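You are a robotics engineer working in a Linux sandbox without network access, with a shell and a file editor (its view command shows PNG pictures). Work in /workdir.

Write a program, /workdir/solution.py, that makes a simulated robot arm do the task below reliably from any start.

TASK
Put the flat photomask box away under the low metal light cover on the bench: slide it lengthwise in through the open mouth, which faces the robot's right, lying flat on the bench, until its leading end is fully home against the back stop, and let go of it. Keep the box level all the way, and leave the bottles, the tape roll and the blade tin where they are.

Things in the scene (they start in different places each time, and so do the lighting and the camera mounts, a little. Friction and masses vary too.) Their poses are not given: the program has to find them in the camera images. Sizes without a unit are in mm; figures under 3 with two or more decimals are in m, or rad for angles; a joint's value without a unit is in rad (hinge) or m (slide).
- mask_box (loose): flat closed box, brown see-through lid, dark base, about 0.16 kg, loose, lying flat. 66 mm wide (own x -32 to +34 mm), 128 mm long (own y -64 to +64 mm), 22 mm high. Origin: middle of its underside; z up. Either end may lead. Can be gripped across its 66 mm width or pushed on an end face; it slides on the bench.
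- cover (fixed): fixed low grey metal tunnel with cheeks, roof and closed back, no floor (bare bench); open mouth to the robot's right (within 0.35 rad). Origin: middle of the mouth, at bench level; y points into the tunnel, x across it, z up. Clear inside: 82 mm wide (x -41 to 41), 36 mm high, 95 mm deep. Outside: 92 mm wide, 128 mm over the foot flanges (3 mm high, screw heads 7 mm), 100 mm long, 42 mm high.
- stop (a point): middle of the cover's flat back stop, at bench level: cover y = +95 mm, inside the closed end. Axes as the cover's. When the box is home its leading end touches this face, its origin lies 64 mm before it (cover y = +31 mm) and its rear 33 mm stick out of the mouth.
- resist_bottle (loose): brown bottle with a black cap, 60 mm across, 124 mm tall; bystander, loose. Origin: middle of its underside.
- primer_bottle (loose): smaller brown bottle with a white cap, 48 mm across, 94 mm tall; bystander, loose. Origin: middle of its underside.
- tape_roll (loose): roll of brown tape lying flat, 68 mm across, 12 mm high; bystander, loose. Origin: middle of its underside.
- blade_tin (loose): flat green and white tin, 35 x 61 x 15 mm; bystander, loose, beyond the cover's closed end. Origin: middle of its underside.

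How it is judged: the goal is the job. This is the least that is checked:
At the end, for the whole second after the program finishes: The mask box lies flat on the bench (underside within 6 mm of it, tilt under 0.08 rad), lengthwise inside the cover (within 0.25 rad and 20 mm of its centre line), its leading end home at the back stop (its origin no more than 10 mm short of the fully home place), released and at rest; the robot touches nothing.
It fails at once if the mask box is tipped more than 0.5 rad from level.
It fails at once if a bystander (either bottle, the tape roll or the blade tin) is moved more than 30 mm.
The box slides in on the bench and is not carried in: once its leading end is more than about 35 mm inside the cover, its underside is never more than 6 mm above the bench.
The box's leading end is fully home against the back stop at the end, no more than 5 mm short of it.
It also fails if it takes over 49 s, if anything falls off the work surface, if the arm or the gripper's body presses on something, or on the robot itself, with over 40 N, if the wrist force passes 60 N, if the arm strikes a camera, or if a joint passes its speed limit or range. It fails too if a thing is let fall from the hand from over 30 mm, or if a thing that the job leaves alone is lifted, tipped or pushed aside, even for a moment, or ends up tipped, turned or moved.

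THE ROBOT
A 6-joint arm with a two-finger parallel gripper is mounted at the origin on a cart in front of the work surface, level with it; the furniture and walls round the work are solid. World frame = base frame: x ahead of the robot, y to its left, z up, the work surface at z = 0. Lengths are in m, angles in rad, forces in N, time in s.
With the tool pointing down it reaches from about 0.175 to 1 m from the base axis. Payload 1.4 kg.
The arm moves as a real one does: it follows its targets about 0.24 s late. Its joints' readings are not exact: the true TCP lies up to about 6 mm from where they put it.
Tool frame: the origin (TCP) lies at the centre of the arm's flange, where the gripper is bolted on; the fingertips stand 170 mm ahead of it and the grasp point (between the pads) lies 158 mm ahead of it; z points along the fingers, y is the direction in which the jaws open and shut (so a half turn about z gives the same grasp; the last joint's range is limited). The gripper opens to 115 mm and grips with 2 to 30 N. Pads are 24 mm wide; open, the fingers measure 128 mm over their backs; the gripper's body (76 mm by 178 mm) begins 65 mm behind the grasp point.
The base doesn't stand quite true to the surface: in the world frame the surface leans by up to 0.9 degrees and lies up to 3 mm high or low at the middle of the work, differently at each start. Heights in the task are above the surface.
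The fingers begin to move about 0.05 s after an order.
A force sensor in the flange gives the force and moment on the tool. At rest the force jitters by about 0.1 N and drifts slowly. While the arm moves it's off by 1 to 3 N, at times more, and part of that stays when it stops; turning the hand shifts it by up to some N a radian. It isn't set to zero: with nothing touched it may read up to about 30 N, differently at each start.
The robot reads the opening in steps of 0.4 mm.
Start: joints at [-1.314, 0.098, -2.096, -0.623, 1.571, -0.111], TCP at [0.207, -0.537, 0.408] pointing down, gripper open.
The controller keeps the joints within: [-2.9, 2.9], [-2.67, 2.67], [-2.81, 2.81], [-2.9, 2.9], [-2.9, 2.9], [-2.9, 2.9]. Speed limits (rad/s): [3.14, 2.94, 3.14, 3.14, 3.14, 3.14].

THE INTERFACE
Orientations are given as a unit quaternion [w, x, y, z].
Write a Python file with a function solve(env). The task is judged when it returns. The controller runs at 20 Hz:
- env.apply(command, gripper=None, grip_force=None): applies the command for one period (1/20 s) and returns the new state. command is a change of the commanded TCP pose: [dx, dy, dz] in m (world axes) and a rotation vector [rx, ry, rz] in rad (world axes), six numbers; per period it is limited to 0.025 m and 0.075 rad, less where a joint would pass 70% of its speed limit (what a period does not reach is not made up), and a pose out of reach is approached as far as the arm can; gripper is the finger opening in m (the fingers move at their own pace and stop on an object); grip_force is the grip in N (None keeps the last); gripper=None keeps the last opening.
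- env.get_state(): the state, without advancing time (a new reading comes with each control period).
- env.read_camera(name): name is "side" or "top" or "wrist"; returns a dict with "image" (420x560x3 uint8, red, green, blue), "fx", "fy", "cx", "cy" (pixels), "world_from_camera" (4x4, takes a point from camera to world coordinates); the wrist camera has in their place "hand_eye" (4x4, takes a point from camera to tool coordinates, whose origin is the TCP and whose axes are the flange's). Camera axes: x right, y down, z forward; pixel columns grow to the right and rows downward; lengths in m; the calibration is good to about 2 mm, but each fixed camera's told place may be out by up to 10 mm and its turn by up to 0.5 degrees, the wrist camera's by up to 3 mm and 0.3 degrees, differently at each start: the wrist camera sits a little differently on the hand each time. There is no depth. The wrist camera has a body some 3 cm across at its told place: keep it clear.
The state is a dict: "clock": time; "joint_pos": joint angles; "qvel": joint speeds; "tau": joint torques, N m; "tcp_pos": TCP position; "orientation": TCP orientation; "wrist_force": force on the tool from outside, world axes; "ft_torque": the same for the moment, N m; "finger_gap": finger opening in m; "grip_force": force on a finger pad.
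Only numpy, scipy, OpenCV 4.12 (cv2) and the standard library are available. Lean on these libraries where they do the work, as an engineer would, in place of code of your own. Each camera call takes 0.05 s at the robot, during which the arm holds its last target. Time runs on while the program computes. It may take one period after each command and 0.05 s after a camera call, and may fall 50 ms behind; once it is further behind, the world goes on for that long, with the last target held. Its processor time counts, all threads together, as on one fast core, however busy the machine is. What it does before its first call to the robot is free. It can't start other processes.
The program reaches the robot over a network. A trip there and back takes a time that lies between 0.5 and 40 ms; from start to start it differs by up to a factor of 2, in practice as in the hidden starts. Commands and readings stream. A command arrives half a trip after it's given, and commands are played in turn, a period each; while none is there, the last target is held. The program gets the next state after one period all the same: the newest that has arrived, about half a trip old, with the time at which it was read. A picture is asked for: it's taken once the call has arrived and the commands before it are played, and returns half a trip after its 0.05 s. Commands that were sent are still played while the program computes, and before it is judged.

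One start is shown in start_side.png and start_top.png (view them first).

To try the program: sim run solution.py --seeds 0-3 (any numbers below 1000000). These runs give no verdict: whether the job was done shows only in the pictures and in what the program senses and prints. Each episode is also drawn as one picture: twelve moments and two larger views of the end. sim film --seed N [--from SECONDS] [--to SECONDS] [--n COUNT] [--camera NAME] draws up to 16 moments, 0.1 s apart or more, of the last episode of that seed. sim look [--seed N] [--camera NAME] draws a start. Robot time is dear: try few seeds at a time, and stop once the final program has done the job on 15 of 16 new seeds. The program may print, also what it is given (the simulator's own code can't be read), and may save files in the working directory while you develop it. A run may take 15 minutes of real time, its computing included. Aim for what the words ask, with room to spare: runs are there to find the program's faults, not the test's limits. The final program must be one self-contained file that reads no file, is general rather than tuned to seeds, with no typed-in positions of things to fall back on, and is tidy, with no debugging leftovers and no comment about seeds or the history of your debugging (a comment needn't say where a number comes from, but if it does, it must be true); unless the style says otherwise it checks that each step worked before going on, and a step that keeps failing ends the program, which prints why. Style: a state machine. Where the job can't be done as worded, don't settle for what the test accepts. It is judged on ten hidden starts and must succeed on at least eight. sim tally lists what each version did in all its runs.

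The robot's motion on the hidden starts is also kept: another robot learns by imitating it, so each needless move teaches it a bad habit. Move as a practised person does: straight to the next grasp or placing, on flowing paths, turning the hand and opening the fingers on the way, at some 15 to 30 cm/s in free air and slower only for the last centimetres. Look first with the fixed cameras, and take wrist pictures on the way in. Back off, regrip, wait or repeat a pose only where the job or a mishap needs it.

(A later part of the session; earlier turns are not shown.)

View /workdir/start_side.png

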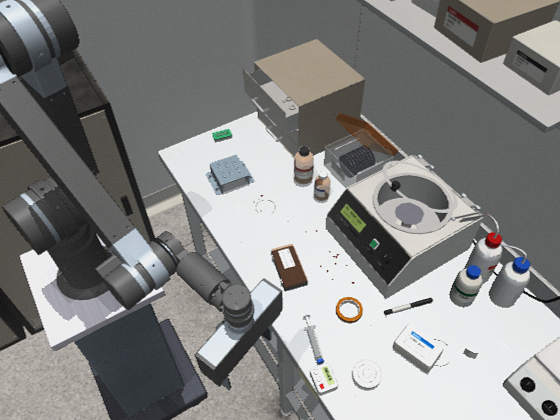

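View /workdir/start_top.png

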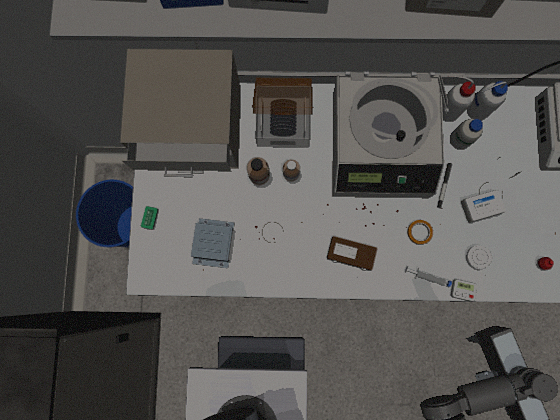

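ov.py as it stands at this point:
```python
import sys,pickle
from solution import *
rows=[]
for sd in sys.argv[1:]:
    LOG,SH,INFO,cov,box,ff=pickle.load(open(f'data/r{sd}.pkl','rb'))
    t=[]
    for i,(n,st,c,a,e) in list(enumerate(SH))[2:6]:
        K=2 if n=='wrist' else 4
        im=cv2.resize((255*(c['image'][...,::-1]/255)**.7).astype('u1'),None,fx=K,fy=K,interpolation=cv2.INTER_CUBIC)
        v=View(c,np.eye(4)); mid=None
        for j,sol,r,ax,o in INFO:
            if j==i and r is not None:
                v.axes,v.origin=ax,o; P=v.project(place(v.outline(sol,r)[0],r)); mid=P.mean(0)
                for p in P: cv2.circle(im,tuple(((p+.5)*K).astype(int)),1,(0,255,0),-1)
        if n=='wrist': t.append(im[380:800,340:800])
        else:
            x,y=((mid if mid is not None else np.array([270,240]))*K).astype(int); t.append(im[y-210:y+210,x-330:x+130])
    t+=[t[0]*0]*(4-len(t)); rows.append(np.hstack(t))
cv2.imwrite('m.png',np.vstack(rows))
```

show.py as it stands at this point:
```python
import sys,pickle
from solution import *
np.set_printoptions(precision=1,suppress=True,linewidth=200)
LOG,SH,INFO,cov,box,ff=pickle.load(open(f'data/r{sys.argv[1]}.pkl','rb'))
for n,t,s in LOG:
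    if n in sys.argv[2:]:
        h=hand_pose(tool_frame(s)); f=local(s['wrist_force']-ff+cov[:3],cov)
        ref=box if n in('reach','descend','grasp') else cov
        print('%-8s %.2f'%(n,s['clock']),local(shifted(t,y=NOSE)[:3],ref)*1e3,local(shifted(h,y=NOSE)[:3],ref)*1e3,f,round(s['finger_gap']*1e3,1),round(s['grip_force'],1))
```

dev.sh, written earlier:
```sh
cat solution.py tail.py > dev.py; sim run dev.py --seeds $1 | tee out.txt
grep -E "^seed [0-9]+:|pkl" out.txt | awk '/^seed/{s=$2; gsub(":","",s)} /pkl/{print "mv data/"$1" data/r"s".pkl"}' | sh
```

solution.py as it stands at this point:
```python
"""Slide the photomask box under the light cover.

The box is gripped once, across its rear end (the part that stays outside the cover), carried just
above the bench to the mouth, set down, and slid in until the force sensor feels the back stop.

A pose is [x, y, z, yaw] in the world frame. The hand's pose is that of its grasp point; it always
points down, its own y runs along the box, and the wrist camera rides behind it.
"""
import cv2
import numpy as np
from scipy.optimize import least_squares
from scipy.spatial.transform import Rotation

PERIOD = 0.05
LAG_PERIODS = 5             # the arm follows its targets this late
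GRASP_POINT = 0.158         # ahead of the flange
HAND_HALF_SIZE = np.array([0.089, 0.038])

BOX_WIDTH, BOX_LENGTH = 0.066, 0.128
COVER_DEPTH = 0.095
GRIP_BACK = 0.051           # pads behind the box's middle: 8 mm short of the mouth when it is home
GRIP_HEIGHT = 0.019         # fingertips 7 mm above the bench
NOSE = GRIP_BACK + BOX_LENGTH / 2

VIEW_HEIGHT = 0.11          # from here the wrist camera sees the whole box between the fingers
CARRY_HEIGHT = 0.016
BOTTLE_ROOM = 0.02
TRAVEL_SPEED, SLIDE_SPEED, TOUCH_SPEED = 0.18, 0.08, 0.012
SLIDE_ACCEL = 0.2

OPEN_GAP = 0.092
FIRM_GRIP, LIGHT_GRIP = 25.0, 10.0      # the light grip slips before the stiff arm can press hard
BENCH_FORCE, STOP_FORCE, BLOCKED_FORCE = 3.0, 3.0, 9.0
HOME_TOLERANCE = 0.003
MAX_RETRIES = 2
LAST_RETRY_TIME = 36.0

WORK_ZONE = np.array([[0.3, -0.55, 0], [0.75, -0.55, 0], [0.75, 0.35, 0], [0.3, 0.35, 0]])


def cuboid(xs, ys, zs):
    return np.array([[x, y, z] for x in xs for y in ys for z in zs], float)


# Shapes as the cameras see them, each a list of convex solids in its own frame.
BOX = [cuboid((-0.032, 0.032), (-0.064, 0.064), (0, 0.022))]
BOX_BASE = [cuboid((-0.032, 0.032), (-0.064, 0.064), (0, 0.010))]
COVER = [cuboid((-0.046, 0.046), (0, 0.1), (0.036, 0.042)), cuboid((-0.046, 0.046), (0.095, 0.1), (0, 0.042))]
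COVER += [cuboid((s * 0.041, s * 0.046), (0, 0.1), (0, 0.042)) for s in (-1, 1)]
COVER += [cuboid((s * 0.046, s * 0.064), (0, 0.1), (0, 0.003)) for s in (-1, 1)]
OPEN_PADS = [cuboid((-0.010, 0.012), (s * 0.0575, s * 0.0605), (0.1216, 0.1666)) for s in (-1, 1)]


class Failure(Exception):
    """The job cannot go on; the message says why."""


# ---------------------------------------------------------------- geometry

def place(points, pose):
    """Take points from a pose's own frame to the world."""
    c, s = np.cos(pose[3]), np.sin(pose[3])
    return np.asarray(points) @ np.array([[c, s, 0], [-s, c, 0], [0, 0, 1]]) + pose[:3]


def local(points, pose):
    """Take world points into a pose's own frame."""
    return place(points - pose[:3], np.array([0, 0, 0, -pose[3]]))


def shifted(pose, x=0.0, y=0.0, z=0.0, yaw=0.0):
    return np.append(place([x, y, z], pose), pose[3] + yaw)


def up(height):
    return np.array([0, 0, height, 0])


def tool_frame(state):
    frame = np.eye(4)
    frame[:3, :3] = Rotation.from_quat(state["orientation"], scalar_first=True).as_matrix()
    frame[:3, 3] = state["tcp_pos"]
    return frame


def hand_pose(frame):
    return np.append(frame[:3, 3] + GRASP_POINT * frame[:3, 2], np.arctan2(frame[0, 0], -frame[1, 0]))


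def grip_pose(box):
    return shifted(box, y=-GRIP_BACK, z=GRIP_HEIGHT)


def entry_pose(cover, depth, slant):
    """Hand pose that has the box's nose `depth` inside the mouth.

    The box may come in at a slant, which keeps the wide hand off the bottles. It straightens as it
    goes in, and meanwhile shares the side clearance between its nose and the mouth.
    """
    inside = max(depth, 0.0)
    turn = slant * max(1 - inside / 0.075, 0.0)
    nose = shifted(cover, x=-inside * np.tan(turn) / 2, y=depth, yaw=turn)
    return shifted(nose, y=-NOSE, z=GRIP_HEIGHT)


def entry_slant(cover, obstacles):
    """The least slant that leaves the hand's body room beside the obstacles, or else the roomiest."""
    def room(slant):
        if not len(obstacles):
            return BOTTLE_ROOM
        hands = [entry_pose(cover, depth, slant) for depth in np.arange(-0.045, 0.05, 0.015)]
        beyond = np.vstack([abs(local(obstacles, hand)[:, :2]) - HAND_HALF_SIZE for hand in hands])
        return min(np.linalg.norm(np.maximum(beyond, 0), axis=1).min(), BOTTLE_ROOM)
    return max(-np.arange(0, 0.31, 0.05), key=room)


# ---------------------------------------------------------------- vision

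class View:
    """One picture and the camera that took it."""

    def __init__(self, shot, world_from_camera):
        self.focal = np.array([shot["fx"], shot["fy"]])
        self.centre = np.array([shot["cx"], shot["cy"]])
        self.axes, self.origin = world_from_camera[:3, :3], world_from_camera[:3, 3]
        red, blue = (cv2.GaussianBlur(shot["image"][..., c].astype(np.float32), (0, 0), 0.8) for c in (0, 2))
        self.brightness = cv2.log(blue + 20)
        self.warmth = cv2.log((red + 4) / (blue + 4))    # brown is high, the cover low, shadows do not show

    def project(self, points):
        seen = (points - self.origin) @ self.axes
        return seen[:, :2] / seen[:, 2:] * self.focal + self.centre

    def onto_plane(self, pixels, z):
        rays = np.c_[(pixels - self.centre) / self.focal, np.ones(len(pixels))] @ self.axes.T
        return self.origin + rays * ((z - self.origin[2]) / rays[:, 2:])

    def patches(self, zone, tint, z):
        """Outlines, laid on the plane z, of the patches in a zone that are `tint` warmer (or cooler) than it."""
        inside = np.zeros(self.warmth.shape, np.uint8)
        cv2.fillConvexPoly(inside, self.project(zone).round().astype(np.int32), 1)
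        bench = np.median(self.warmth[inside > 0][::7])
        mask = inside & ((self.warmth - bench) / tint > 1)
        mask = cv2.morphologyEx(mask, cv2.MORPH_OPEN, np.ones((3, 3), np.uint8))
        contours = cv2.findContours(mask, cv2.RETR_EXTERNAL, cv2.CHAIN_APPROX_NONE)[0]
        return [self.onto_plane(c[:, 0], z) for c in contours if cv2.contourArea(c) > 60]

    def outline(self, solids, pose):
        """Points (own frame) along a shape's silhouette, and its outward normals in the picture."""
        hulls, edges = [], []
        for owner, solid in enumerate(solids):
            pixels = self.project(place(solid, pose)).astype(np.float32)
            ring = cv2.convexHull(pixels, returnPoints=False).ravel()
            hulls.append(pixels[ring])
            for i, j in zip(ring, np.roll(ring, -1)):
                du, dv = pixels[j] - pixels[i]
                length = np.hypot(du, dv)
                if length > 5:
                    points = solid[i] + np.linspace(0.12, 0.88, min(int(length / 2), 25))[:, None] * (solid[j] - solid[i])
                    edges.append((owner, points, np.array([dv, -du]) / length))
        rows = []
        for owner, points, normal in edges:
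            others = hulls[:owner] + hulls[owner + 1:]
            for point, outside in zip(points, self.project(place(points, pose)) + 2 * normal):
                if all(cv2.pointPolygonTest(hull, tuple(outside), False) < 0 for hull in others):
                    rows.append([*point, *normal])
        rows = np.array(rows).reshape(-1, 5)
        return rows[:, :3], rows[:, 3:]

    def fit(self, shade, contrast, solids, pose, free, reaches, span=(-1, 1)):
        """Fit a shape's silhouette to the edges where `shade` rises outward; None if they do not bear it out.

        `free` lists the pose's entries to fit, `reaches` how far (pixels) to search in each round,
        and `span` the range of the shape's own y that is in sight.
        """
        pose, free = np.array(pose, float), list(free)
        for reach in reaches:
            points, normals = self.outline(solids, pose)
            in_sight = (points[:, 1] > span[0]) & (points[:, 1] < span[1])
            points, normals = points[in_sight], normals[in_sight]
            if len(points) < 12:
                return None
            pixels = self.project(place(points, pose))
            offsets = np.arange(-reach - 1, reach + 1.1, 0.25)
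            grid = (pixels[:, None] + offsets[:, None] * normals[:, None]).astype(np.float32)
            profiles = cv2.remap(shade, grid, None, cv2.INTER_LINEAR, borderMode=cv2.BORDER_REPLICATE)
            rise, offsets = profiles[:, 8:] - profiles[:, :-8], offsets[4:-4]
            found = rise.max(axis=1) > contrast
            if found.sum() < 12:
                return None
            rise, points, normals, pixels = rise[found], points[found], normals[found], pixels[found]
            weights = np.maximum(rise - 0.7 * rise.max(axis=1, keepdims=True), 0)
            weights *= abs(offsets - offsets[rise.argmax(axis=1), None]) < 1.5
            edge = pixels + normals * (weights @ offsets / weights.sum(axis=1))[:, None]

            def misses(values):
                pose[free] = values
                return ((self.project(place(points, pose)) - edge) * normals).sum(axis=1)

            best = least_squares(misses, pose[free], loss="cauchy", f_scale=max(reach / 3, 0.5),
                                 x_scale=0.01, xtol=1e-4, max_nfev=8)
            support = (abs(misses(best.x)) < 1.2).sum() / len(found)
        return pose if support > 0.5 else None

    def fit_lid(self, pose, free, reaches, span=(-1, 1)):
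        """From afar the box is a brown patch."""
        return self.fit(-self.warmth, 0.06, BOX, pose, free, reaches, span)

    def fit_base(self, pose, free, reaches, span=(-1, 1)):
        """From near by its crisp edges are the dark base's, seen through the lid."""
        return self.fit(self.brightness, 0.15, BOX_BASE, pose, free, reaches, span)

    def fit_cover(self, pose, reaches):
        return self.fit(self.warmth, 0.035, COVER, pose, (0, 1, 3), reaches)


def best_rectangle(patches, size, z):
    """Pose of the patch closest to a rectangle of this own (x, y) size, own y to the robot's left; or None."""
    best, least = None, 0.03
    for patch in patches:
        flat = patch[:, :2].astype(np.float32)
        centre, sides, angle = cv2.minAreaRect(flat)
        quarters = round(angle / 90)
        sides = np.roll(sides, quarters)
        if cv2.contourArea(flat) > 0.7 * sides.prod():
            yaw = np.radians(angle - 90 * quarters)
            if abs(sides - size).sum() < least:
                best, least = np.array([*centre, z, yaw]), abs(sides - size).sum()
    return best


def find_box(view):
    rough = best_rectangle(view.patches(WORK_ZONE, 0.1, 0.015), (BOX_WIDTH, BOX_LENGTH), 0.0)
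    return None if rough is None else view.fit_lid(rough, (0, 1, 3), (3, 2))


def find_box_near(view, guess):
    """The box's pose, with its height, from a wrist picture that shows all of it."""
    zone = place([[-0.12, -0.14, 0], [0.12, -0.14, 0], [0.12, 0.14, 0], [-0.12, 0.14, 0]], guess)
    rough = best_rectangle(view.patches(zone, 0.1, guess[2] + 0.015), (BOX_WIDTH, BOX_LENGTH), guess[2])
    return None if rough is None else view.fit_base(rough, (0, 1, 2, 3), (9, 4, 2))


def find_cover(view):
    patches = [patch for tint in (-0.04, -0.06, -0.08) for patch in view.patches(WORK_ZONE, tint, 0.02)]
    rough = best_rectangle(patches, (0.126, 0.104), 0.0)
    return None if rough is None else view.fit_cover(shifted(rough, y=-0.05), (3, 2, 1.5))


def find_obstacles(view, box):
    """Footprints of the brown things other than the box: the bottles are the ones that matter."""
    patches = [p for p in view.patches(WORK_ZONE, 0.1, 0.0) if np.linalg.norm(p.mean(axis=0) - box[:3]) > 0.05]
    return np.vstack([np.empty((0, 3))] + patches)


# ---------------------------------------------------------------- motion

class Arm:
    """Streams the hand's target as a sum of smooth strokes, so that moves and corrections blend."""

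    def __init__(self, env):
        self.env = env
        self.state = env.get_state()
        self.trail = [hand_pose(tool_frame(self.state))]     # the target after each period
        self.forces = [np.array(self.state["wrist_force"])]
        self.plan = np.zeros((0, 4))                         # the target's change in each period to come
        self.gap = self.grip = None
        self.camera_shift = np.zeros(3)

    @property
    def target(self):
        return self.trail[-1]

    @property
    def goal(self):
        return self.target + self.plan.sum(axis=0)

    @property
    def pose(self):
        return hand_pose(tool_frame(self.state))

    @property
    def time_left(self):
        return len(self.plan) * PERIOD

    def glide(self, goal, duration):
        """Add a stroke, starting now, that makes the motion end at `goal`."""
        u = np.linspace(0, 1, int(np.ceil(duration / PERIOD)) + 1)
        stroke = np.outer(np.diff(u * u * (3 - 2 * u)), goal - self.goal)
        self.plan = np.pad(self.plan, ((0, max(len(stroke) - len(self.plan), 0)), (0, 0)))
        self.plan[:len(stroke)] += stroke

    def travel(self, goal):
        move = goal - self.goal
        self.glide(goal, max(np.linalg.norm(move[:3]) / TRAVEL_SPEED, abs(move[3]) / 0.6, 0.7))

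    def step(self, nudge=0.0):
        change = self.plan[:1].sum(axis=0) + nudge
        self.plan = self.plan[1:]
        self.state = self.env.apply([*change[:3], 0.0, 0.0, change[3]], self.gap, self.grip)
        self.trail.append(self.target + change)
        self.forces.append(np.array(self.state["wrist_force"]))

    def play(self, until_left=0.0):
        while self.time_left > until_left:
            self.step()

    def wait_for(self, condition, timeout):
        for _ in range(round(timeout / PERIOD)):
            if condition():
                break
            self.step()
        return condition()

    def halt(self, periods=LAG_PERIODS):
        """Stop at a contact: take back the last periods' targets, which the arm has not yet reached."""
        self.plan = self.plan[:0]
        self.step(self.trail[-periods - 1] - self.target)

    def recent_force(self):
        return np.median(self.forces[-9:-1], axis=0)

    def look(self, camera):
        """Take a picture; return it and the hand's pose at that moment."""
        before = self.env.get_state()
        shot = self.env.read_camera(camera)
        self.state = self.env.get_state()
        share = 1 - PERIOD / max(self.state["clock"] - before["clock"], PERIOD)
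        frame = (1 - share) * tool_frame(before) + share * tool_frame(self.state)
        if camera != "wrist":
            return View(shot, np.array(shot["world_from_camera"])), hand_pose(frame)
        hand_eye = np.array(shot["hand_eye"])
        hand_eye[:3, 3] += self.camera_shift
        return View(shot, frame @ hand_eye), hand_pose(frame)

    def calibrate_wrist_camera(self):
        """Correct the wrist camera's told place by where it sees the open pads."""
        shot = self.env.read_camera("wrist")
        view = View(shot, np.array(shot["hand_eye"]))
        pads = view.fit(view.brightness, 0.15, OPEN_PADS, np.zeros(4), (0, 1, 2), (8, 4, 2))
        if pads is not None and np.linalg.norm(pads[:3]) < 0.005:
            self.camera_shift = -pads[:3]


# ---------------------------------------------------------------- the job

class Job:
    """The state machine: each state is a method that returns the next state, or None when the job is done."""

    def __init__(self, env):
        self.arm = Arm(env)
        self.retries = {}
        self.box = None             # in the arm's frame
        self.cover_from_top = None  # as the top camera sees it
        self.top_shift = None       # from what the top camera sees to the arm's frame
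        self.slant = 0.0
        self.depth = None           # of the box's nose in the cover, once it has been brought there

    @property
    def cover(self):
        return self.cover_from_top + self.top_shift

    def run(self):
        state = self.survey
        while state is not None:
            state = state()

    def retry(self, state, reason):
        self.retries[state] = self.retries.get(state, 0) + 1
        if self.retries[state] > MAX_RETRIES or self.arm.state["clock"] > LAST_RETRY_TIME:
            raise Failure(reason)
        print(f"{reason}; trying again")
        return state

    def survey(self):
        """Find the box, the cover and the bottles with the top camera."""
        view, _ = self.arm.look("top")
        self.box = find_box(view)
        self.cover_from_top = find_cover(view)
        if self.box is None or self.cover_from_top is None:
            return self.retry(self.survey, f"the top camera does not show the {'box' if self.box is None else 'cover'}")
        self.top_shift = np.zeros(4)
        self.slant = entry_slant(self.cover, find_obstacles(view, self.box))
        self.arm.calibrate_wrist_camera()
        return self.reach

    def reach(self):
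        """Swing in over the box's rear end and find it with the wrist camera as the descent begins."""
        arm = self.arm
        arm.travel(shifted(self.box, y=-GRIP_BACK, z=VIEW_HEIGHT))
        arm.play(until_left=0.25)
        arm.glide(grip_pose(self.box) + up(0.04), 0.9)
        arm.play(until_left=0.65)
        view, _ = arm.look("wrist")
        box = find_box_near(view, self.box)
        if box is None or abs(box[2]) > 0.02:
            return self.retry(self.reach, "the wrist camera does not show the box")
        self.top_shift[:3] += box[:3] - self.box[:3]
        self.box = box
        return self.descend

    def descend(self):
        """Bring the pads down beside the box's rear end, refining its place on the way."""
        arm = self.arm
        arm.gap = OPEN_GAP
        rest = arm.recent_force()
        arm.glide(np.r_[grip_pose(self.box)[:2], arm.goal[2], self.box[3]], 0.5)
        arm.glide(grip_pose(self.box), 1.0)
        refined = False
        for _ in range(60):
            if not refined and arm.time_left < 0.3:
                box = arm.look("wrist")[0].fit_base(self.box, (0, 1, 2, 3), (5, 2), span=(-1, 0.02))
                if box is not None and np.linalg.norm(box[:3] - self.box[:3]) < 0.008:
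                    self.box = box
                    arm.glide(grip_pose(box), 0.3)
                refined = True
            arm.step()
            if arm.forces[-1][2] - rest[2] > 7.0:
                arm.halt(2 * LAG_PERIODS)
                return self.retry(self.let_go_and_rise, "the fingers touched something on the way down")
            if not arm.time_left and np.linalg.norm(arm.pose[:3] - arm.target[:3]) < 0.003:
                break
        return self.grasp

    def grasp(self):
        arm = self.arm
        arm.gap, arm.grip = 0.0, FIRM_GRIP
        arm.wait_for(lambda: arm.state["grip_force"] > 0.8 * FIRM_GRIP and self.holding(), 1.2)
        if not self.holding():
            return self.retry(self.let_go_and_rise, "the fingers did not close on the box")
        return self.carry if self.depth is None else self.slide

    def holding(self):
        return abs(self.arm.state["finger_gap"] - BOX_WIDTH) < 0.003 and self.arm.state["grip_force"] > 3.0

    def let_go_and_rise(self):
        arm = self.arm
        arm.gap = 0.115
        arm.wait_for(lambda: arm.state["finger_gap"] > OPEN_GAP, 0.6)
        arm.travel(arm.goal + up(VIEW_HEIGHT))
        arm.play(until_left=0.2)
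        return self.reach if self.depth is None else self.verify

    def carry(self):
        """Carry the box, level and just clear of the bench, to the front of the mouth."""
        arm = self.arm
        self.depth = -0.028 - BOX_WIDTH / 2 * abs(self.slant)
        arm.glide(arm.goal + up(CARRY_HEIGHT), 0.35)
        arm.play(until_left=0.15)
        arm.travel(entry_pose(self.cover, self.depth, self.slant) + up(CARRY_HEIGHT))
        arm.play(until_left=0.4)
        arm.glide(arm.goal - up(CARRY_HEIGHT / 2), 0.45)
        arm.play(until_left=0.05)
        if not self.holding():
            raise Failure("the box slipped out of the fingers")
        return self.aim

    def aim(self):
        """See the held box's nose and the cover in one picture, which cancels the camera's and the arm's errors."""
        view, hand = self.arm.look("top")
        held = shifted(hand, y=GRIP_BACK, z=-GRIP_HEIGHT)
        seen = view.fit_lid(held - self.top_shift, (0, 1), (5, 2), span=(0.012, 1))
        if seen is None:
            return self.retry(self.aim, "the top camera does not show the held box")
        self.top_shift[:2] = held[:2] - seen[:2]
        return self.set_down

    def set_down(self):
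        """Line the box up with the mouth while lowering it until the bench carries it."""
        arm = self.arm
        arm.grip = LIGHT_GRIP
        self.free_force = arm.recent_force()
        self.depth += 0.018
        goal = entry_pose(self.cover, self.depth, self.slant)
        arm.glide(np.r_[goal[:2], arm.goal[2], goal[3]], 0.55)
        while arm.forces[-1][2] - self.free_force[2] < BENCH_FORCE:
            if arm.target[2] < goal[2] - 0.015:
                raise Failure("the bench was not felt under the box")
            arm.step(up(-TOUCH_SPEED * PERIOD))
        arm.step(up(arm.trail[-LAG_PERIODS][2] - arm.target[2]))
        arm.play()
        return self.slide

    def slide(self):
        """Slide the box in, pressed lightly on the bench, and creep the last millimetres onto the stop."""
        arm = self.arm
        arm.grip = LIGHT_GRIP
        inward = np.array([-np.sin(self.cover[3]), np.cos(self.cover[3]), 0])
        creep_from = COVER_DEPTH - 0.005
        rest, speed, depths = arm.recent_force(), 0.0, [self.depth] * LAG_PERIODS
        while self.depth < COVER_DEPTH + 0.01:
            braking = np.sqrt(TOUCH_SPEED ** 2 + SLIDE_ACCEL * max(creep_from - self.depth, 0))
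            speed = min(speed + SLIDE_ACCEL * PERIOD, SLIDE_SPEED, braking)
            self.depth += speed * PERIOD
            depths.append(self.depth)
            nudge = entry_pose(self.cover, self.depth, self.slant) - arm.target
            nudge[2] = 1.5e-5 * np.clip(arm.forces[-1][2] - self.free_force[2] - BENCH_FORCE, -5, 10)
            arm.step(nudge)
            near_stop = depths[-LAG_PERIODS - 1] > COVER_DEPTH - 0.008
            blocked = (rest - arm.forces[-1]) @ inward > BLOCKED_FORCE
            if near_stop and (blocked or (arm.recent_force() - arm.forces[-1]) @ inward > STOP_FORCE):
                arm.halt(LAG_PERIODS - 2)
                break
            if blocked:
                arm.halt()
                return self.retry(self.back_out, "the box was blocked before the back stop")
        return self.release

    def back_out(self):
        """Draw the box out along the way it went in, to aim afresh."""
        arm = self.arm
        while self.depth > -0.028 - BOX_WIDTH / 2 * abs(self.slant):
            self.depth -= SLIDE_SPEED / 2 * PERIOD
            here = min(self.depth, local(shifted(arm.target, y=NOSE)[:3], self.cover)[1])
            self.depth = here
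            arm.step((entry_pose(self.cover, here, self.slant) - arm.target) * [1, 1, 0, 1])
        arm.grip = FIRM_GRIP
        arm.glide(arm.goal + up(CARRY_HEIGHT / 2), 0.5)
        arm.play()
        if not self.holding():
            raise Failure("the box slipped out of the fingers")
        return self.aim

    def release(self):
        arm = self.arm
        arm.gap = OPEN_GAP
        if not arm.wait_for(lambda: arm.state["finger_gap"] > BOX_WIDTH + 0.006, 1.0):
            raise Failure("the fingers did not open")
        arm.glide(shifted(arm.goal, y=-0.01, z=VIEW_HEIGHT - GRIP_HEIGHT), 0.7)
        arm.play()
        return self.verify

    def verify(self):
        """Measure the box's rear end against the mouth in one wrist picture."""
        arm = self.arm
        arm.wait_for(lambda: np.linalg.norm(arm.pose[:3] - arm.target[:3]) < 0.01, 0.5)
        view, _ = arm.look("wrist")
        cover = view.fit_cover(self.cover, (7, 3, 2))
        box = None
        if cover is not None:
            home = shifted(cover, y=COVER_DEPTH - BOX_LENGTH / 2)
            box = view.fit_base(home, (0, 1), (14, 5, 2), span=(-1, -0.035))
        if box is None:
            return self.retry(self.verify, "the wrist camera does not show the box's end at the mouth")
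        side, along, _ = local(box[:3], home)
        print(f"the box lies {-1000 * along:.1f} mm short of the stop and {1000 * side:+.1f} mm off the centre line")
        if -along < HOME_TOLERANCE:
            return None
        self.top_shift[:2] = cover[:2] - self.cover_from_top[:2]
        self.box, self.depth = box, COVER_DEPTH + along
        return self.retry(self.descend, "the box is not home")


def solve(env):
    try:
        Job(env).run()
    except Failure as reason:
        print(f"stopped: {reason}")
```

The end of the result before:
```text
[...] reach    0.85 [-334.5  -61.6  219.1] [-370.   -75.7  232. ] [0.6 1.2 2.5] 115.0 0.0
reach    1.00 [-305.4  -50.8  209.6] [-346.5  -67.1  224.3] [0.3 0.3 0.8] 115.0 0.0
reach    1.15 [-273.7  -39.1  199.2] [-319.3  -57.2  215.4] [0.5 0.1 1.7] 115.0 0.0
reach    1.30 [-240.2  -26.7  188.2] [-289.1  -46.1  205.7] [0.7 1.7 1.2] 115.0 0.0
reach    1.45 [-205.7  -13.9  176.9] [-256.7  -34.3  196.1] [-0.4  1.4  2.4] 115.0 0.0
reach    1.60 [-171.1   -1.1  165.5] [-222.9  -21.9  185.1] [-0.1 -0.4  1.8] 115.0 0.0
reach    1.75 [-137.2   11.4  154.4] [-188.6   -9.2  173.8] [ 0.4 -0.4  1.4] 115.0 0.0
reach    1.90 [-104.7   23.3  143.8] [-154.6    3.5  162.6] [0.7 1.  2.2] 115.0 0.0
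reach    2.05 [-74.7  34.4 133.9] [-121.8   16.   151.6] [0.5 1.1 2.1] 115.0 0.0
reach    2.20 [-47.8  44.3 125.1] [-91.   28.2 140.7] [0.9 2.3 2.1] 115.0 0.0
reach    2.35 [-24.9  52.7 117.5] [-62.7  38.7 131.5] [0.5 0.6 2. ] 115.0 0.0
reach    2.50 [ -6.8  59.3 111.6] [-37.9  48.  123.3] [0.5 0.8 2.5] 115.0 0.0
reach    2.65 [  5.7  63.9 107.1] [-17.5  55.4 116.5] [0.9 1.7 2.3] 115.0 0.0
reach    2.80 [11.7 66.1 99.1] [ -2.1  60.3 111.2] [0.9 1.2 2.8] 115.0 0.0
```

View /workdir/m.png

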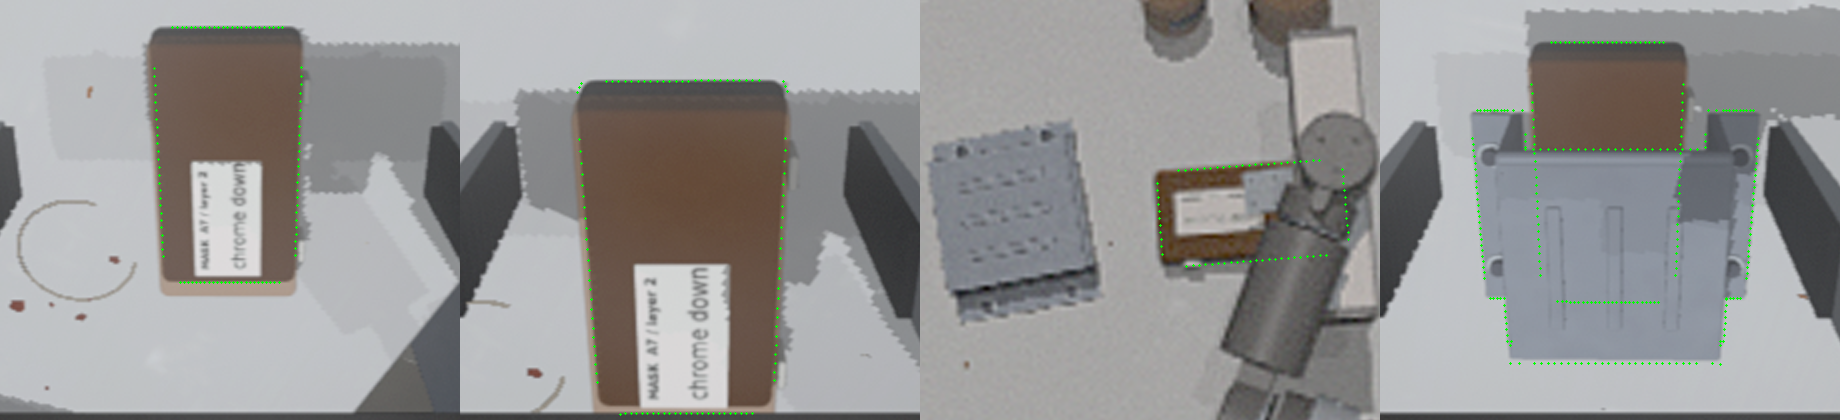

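```bash
cd /workdir; python3 - <<'E'
s=open('solution.py').read()
def r(a,b):
    global s
    assert a in s,a
    s=s.replace(a,b)
r('''        arm.play(until_left=0.4)
        arm.glide(arm.goal - up(CARRY_HEIGHT / 2), 0.45)
        arm.play(until_left=0.05)
''','''        arm.play(until_left=0.3)
        arm.glide(arm.goal - up(CARRY_HEIGHT / 2), 0.55)
        arm.play(until_left=0.05)
''')
r('''        arm.grip = LIGHT_GRIP
        self.free_force =''','''        self.free_force =''')
r("arm.trail[-LAG_PERIODS][2]","arm.trail[-LAG_PERIODS - 1][2]")
r("25.0, 10.0 ","30.0, 10.0 ")
r('''    def fit_cover(self, pose, reaches):
        return self.fit(self.warmth, 0.035, COVER, pose, (0, 1, 3), reaches)''','''    def fit_cover(self, pose, free, reaches):
        return self.fit(self.warmth, 0.035, COVER, pose, free, reaches)''')
r("y=-0.05), (3, 2, 1.5))","y=-0.05), (0, 1, 3), (3, 2, 1.5))")
r("view.fit_cover(self.cover, (7, 3, 2))","view.fit_cover(self.cover, (0, 1, 2, 3), (7, 3, 2))")
r('''        self.depth += 0.018
''','''        self.depth += 0.012
''')
r("goal[3]], 0.55)","goal[3]], 0.45)")
r('''                    self.box = box
                    arm.glide''','''                    self.top_shift[:3] += box[:3] - self.box[:3]
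                    self.box = box
                    arm.glide''')
open('solution.py','w').write(s)
E
sh dev.sh 0-2; sh dev.sh 20; python3 ov.py 0 1 2 20; for s in 0 1 2 20; do echo; python3 show.py $s grasp | tail -1;  python3 show.py $s set_down | tail -9; python3 show.py $s slide | awk 'NR%5==1'; python3 show.py $s slide release| grep -B5 -A2 -m1 release; done
```

View /workdir/m.png

```text
seed 0: ran (11.36 s)
  peaks (forces smoothed over 0.04 s; joint_speed as a share of its limit): {'wrist_N': 13.09, 'joint_speed': 0.33}
  printed:
       fit reach [ 0.4873 -0.1483  0.0039  0.2815]
       fit descend [ 0.4867 -0.1488  0.0046  0.2809]
       fit aim [ 0.4853 -0.0466  0.0137 -0.3334]
       fit verify [ 0.5134  0.0431  0.0043 -0.3263]
       fit verify [ 0.5228  0.0736  0.0043 -0.3263]
    the box lies -0.9 mm short of the stop and -0.8 mm off the centre line
    survey 0.00, reach 0.10, descend 2.81, grasp 4.01, carry 4.31, aim 5.86, set_down 5.91, slide 6.76, release 9.06, verify 9.91
    shift [-0.0027 -0.0015  0.0046  0.    ] slant -0.0 cam [ 0.0013 -0.0014  0.0004] depth 0.09611616787709525
    run_784879.pkl
seed 1: ran (11.61 s)
  peaks (forces smoothed over 0.04 s; joint_speed as a share of its limit): {'wrist_N': 9.56, 'joint_speed': 0.25}
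  printed:
       fit reach [ 0.4558 -0.2318  0.0022 -0.1063]
       fit descend [ 0.4555 -0.2327  0.0051 -0.1004]
       fit aim [0.5182 0.03   0.0123 0.2565]
       fit verify [ 0.5058  0.113  -0.0009  0.3105]
       fit verify [ 0.497   0.1431 -0.0009  0.3105]
    the box lies -0.4 mm short of the stop and +0.8 mm off the centre line
    survey 0.00, reach 0.10, descend 2.30, grasp 3.45, carry 3.75, aim 5.80, set_down 5.86, slide 6.86, release 9.31, verify 10.16
    shift [ 0.0106 -0.0131  0.0051  0.    ] slant -0.05 cam [0.0007 0.0015 0.0001] depth 0.0976764018224527
    run_887156.pkl
seed 2: ran (10.66 s)
  peaks (forces smoothed over 0.04 s; joint_speed as a share of its limit): {'wrist_N': 11.55, 'joint_speed': 0.33}
  printed:
       fit reach [ 0.4736 -0.1808  0.0001 -0.5314]
       fit descend [ 0.4726 -0.1833  0.0048 -0.5282]
       fit aim [ 0.4686 -0.0461  0.0135 -0.2978]
       fit verify [ 0.492   0.0464  0.0012 -0.2808]
       fit verify [ 0.502   0.0771  0.0012 -0.2808]
    the box lies -1.2 mm short of the stop and +1.1 mm off the centre line
    survey 0.00, reach 0.10, descend 2.55, grasp 3.66, carry 3.96, aim 5.21, set_down 5.26, slide 6.06, release 8.36, verify 9.21
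    shift [-0.0045 -0.0055  0.0048  0.    ] slant -0.0 cam [ 0.0018 -0.0009 -0.0008] depth 0.09611616787709525
    run_850950.pkl
seed 0 drawn, picture: /workdir/pics/film_31_0.png
seed 1 drawn, picture: /workdir/pics/film_31_1.png
seed 2 drawn, picture: /workdir/pics/film_31_2.png
3 run
seed 20: ran (11.56 s)
  peaks (forces smoothed over 0.04 s; joint_speed as a share of its limit): {'wrist_N': 8.27, 'joint_speed': 0.32}
  printed:
       fit reach [ 0.4611 -0.2905  0.0036  0.5926]
       fit descend [ 0.4613 -0.2915  0.0057  0.5903]
       fit aim [ 0.4864 -0.0389  0.0142  0.0232]
       fit verify [ 0.4945  0.0645 -0.0031  0.0357]
       fit verify [ 0.4922  0.096  -0.0031  0.0357]
    the box lies -0.6 mm short of the stop and -1.1 mm off the centre line
    survey 0.00, reach 0.10, descend 2.20, grasp 3.41, carry 3.71, aim 5.66, set_down 5.71, slide 6.86, release 9.26, verify 10.11
    shift [0.0046 0.0075 0.0057 0.    ] slant -0.0 cam [-0.0006 -0.0006  0.0007] depth 0.09731616787709525
    run_903421.pkl
seed 20 drawn, picture: /workdir/pics/film_32_20.png
1 run

grasp    4.31 [ 0. 64. 19.] [ 0.1 63.7 20. ] [-6.4  1.6  2.8] 65.6 30.0
set_down 6.36 [ -0.  -16.   21.6] [  0.2 -24.1  24.6] [ 0.6 -0.9 -0.5] 65.6 30.0
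set_down 6.41 [ -0. -16.  21.] [  0.1 -21.9  24. ] [ 0.5 -0.7 -0.5] 65.6 30.0
set_down 6.46 [ -0.  -16.   20.4] [  0.  -20.   23.5] [ 0.5 -0.8 -0.7] 65.6 30.0
set_down 6.51 [ -0.  -16.   19.8] [  0.  -18.6  22.9] [-0.2 -1.3 -0.4] 65.6 30.0
set_down 6.56 [ -0.  -16.   19.2] [  0.  -17.6  22.4] [ 0.2 -1.5 -0.6] 65.6 30.0
set_down 6.61 [ -0.  -16.   18.6] [  0.  -17.   21.8] [ 0.4 -0.5 -0.6] 65.6 30.0
set_down 6.66 [ -0. -16.  18.] [ -0.  -16.7  21.2] [ 0.6 -0.4  0.2] 65.6 30.0
set_down 6.71 [ -0.  -16.   17.4] [  0.1 -16.5  20.7] [-3.1 -1.7 10.9] 65.6 30.0
set_down 6.76 [ -0.  -16.   20.4] [  0.8 -16.4  20.8] [-2.9 -1.8 12.9] 65.6 30.0
slide    6.81 [ -0.  -15.5  20.5] [  1.2 -16.3  20.5] [-2.5 -1.9 13.5] 66.0 10.0
slide    7.06 [-0.  -5.5 20.9] [  0.7 -14.5  20.6] [ 0.7 -1.8  2.4] 66.0 10.0
slide    7.31 [-0.  14.  20.8] [-0.2 -2.7 21. ] [ 0.9 -1.  -0.1] 66.0 10.0
slide    7.56 [-0.  34.  20.5] [ 0.2 16.1 21.7] [ 0.8 -0.4 -0.6] 66.0 10.0
slide    7.81 [ 0.  54.  20.3] [ 0.3 35.8 21.1] [ 0.9 -0.8  0.3] 66.0 10.0
slide    8.06 [-0.  72.6 20.2] [ 0.8 55.7 21.2] [ 0.7 -1.6  2.9] 66.0 10.0
slide    8.31 [ 0.  85.  20.3] [ 1.  73.2 21.3] [ 0.5 -3.2  6.7] 66.0 10.0
slide    8.56 [ 0.  90.7 20.6] [ 0.9 85.  21.5] [ 0.8 -2.7  6.4] 66.0 10.0
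slide    8.81 [ 0.  93.7 20.8] [ 0.6 90.5 21.5] [ 0.9 -2.7  5.9] 66.0 10.0
slide    9.06 [ 0.  94.3 20.9] [ 0.6 92.4 21.5] [ -0.2 -10.9   9.3] 66.0 10.0
slide    8.86 [ 0.  94.3 20.9] [ 0.6 91.2 21.5] [ 0.7 -2.9  5.7] 66.0 10.0
slide    8.91 [ 0.  94.9 20.9] [ 0.6 91.9 21.6] [ 0.8 -3.1  6.1] 66.0 10.0
slide    8.96 [-0.  95.5 21. ] [ 0.5 92.3 21.5] [ 0.6 -5.9  7.2] 66.0 10.0
slide    9.01 [ 0.  96.1 21. ] [ 0.5 92.3 21.5] [-0.  -8.6  8.6] 66.0 10.0
slide    9.06 [ 0.  94.3 20.9] [ 0.6 92.4 21.5] [ -0.2 -10.9   9.3] 66.0 10.0
release  9.11 [ 0.  94.3 20.9] [ 0.6 92.4 21.5] [ -0.2 -12.6   9.6] 66.0 10.0
release  9.16 [ 0.  94.3 20.9] [-0.3 94.1 21. ] [ 0.7 -0.2  1.2] 69.4 0.0
release  9.21 [ 0.  94.3 20.9] [-0.7 94.4 20.7] [ 0.4 -1.3  0.9] 75.8 0.0

grasp    3.75 [ 0. 64. 19.] [ 0.5 63.2 20.5] [-2.1  1.1  4.6] 65.6 30.0
set_down 6.46 [ -0.  -17.6  19.8] [ -0.1 -20.7  23.7] [-0.2  0.2  0.4] 65.6 30.0
set_down 6.51 [ -0.  -17.6  19.2] [ -0.  -19.9  23. ] [ 0.5 -0.4  0.5] 65.6 30.0
set_down 6.56 [ -0.  -17.6  18.6] [ -0.  -19.3  22.3] [ 0.4 -0.1  0.5] 65.6 30.0
set_down 6.61 [ -0.  -17.6  18. ] [ -0.  -19.   21.7] [0.2 0.1 0.2] 65.6 30.0
set_down 6.66 [ -0.  -17.6  17.4] [ -0.1 -18.8  21. ] [-0.1 -0.   0.4] 65.6 30.0
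set_down 6.71 [ -0.  -17.6  16.8] [ -0.1 -18.7  20.4] [-0.5 -0.1  1.1] 65.6 30.0
set_down 6.76 [ -0.  -17.6  16.2] [ -0.2 -18.6  19.8] [ 0.  -0.1  1.8] 65.6 30.0
set_down 6.81 [ -0.  -17.6  15.6] [ -0.1 -18.5  19.2] [-0.4  0.1  3.3] 65.6 30.0
set_down 6.86 [ -0.  -17.6  18.6] [  0.3 -18.7  19.2] [-1.8  1.6 12.4] 65.6 30.0
slide    6.91 [ -0.  -17.2  18.7] [  0.7 -18.8  19.1] [-2.2  1.2 13.1] 66.0 10.0
slide    7.16 [-0.  -7.1 19.1] [  0.7 -17.   19.2] [ 0.1 -0.1  2.2] 66.0 10.0
slide    7.41 [ 0.3 12.4 19.1] [-0.4 -4.8 19.3] [-0.5 -1.1  1.7] 66.0 10.0
slide    7.66 [ 0.5 32.3 18.9] [ 0.  14.  19.6] [-1.  -0.8  1.5] 66.0 10.0
slide    7.91 [ 0.4 52.4 18.8] [ 0.4 33.6 19.7] [-0.  -0.5  1.3] 66.0 10.0
slide    8.16 [ 0.1 71.3 18.7] [ 0.4 53.4 19.7] [ 1.1 -0.4  0.7] 66.0 10.0
slide    8.41 [-0.  84.2 18.5] [ 0.2 71.3 19.6] [ 0.8 -0.3  1.5] 66.0 10.0
slide    8.66 [-0.  90.5 18.4] [ 0.1 83.5 19.4] [-0.  -0.1  1.2] 66.0 10.0
slide    8.91 [ 0.  93.5 18.3] [ 0.2 89.4 19.4] [-0.2 -0.6  1.9] 66.0 10.0
slide    9.16 [-0.  96.5 18.3] [ 0.3 92.7 19.4] [ 0.4 -1.   3.5] 66.0 10.0
slide    9.11 [-0.  95.9 18.3] [ 0.3 92.1 19.4] [ 0.4 -1.3  2.9] 66.0 10.0
slide    9.16 [-0.  96.5 18.3] [ 0.3 92.7 19.4] [ 0.4 -1.   3.5] 66.0 10.0
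slide    9.21 [ 0.  97.1 18.3] [ 0.3 93.4 19.4] [ 0.3 -0.9  3.8] 66.0 10.0
slide    9.26 [ 0.  97.7 18.3] [ 0.3 93.5 19.4] [ 1.3 -4.4  2.6] 66.0 10.0
slide    9.31 [-0.  95.9 18.3] [ 0.3 93.6 19.5] [ 1.  -7.   2.2] 66.0 10.0
release  9.36 [-0.  95.9 18.3] [ 0.4 93.6 19.6] [ 0.6 -8.7  2.3] 66.0 10.0
release  9.41 [-0.  95.9 18.3] [ 0.4 95.1 19.4] [0.7 0.3 2.2] 69.4 0.0
release  9.46 [-0.  95.9 18.3] [ 0.1 95.5 19.2] [ 0.5 -0.   1.5] 75.8 0.0

grasp    3.96 [-0. 64. 19.] [ 0.8 63.6 20.4] [-0.3  0.3  2.8] 65.6 30.0
set_down 5.66 [ -0.1 -16.6  22.2] [ -1.1 -27.9  25.5] [ 0.1 -0.2  0.7] 65.6 30.0
set_down 5.71 [  0.  -16.   21.6] [ -0.7 -25.4  25. ] [ 1.  -0.1  1.4] 65.6 30.0
set_down 5.76 [  0. -16.  21.] [ -0.3 -23.   24.5] [ 0.6 -0.1  1.4] 65.6 30.0
set_down 5.81 [  0.  -16.   20.4] [ -0.1 -20.9  24. ] [0.2 0.2 0.7] 65.6 30.0
set_down 5.86 [  0.  -16.   19.8] [  0.1 -19.4  23.4] [ 0.1 -0.7  1.2] 65.6 30.0
set_down 5.91 [  0.  -16.   19.2] [  0.2 -18.4  22.8] [ 0.4 -0.   1.5] 65.6 30.0
set_down 5.96 [  0.  -16.   18.6] [  0.2 -17.7  22.2] [-0.3  0.1  1.7] 65.6 30.0
set_down 6.01 [  0. -16.  18.] [  0.4 -17.3  21.8] [-1.9 -0.8  7.6] 65.6 30.0
set_down 6.06 [  0. -16.  21.] [  1.1 -17.1  21.7] [-2.2 -0.9 11.6] 65.6 30.0
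slide    6.11 [ -0.  -15.5  21.1] [  1.7 -17.   21.6] [-3.  -0.6 16.2] 66.0 10.0
slide    6.36 [-0.  -5.5 21.6] [  1.3 -15.1  21.8] [ 0.2 -1.1  4.3] 66.0 10.0
slide    6.61 [ 0.  14.  21.7] [ 0.1 -3.3 22. ] [ 0.2 -1.2  1.7] 66.0 10.0
slide    6.86 [ 0.  34.  21.6] [ 0.5 15.6 23. ] [0.6 0.1 2.2] 66.0 10.0
slide    7.11 [ 0.  54.  21.5] [ 0.5 35.3 22.6] [0.5 0.  2.6] 66.0 10.0
slide    7.36 [ 0.  72.6 21.5] [ 0.8 55.1 22.7] [-0.2 -0.3  4. ] 66.0 10.0
slide    7.61 [-0.  85.  21.6] [ 1.  72.6 22.8] [ 0.9 -1.2  6.9] 66.0 10.0
slide    7.86 [-0.  90.7 21.9] [ 0.9 84.3 22.9] [-0.3 -2.2  7.6] 66.0 10.0
slide    8.11 [-0.  93.7 22.3] [ 0.7 89.8 23. ] [ 0.8 -1.6  8.4] 66.0 10.0
slide    8.36 [ 0.  94.3 22.4] [ 0.4 92.3 23. ] [-0.5 -7.6  8.7] 66.0 10.0
slide    8.16 [ 0.  94.3 22.4] [ 0.6 90.5 23. ] [ 0.5 -1.7  7.9] 66.0 10.0
slide    8.21 [ 0.  94.9 22.4] [ 0.6 91.2 23.1] [ 0.3 -1.9  7.4] 66.0 10.0
slide    8.26 [-0.  95.5 22.5] [ 0.5 91.8 23.1] [ 0.3 -1.7  7.2] 66.0 10.0
slide    8.31 [ 0.  96.1 22.6] [ 0.5 92.2 23.1] [-0.2 -4.9  8.1] 66.0 10.0
slide    8.36 [ 0.  94.3 22.4] [ 0.4 92.3 23. ] [-0.5 -7.6  8.7] 66.0 10.0
release  8.41 [ 0.  94.3 22.4] [ 0.4 92.3 23. ] [ 0.2 -9.3  9.8] 66.0 10.0
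release  8.46 [ 0.  94.3 22.4] [-0.4 93.8 22.6] [0.9 0.  2.7] 69.4 0.0
release  8.51 [ 0.  94.3 22.4] [-0.7 94.  22.4] [ 0.3 -0.4  2.7] 75.8 0.0

grasp    3.71 [ 0. 64. 19.] [ 0.2 63.3 20.8] [-4.4  0.1  3.3] 65.6 30.0
set_down 6.46 [  0. -16.  18.] [  0.  -17.2  21.9] [ 0.5 -0.2 -0.3] 65.6 30.0
set_down 6.51 [  0.  -16.   17.4] [  0.1 -17.   21.3] [ 0.4 -0.2 -0.3] 65.6 30.0
set_down 6.56 [  0.  -16.   16.8] [  0.1 -17.   20.7] [ 0.7 -0.6 -0.5] 65.6 30.0
set_down 6.61 [  0.  -16.   16.2] [  0.1 -16.9  20.1] [ 0.4 -0.4 -0. ] 65.6 30.0
set_down 6.66 [  0.  -16.   15.6] [  0.2 -16.9  19.6] [ 0.3  0.2 -0.3] 65.6 30.0
set_down 6.71 [  0. -16.  15.] [  0.2 -16.9  19. ] [0.1 0.2 0.3] 65.6 30.0
set_down 6.76 [  0.  -16.   14.4] [  0.3 -16.9  18.4] [0.5 0.4 1.1] 65.6 30.0
set_down 6.81 [  0.  -16.   13.8] [  0.5 -16.9  18. ] [-1.6  0.6  6.8] 65.6 30.0
set_down 6.86 [  0.  -16.   16.8] [  1.1 -16.9  18. ] [-1.5  0.3  8.1] 65.6 30.0
slide    6.91 [ -0.  -15.5  16.9] [  1.5 -17.   17.8] [-1.5  0.5  9.9] 66.0 10.0
slide    7.16 [ 0.  -5.5 17.1] [  1.4 -15.3  17.9] [ 0.9 -1.   2.5] 66.0 10.0
slide    7.41 [ 0. 14. 17.] [ 0.  -3.2 17.9] [ 0.7 -0.3  1.5] 66.0 10.0
slide    7.66 [-0.  34.  16.8] [-0.2 15.6 17.8] [ 1.2 -0.  -0.4] 66.0 10.0
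slide    7.91 [ 0.  54.  16.6] [ 0.1 35.3 17.9] [ 0.7  0.2 -0.2] 66.0 10.0
slide    8.16 [ 0.  72.6 16.4] [ 0.3 55.1 17.9] [1.  0.6 0. ] 66.0 10.0
slide    8.41 [-0.  85.  16.1] [ 0.1 72.6 18. ] [ 0.6 -0.1 -0.4] 66.0 10.0
slide    8.66 [ 0.  90.7 15.8] [-0.1 84.2 17.4] [ 0.5  0.2 -0.6] 66.0 10.0
slide    8.91 [ 0.  93.7 15.6] [ 0.3 89.7 17.1] [-0.1 -0.2  0.6] 66.0 10.0
slide    9.16 [ 0.  96.7 15.4] [ 0.4 93.1 16.9] [ 0.7 -0.8  1. ] 66.0 10.0
slide    9.06 [-0.  95.5 15.5] [ 0.3 91.8 17. ] [ 0.6 -0.6  0.3] 66.0 10.0
slide    9.11 [-0.  96.1 15.4] [ 0.3 92.4 17. ] [ 0.5 -0.7  0.5] 66.0 10.0
slide    9.16 [ 0.  96.7 15.4] [ 0.4 93.1 16.9] [ 0.7 -0.8  1. ] 66.0 10.0
slide    9.21 [ 0.  97.3 15.4] [ 0.4 93.1 17. ] [ 0.5 -4.8  1.5] 66.0 10.0
slide    9.26 [-0.  95.5 15.5] [ 0.4 93.2 16.9] [-0.1 -8.1  1.3] 66.0 10.0
release  9.31 [-0.  95.5 15.5] [ 0.5 93.2 16.9] [-0.1 -9.2  2.1] 66.0 10.0
release  9.36 [-0.  95.5 15.5] [ 0.6 94.8 16.9] [0.8 0.1 1.7] 69.4 0.0
release  9.41 [-0.  95.5 15.5] [ 0.5 95.  16.9] [0.7 0.1 2.1] 75.8 0.0
```

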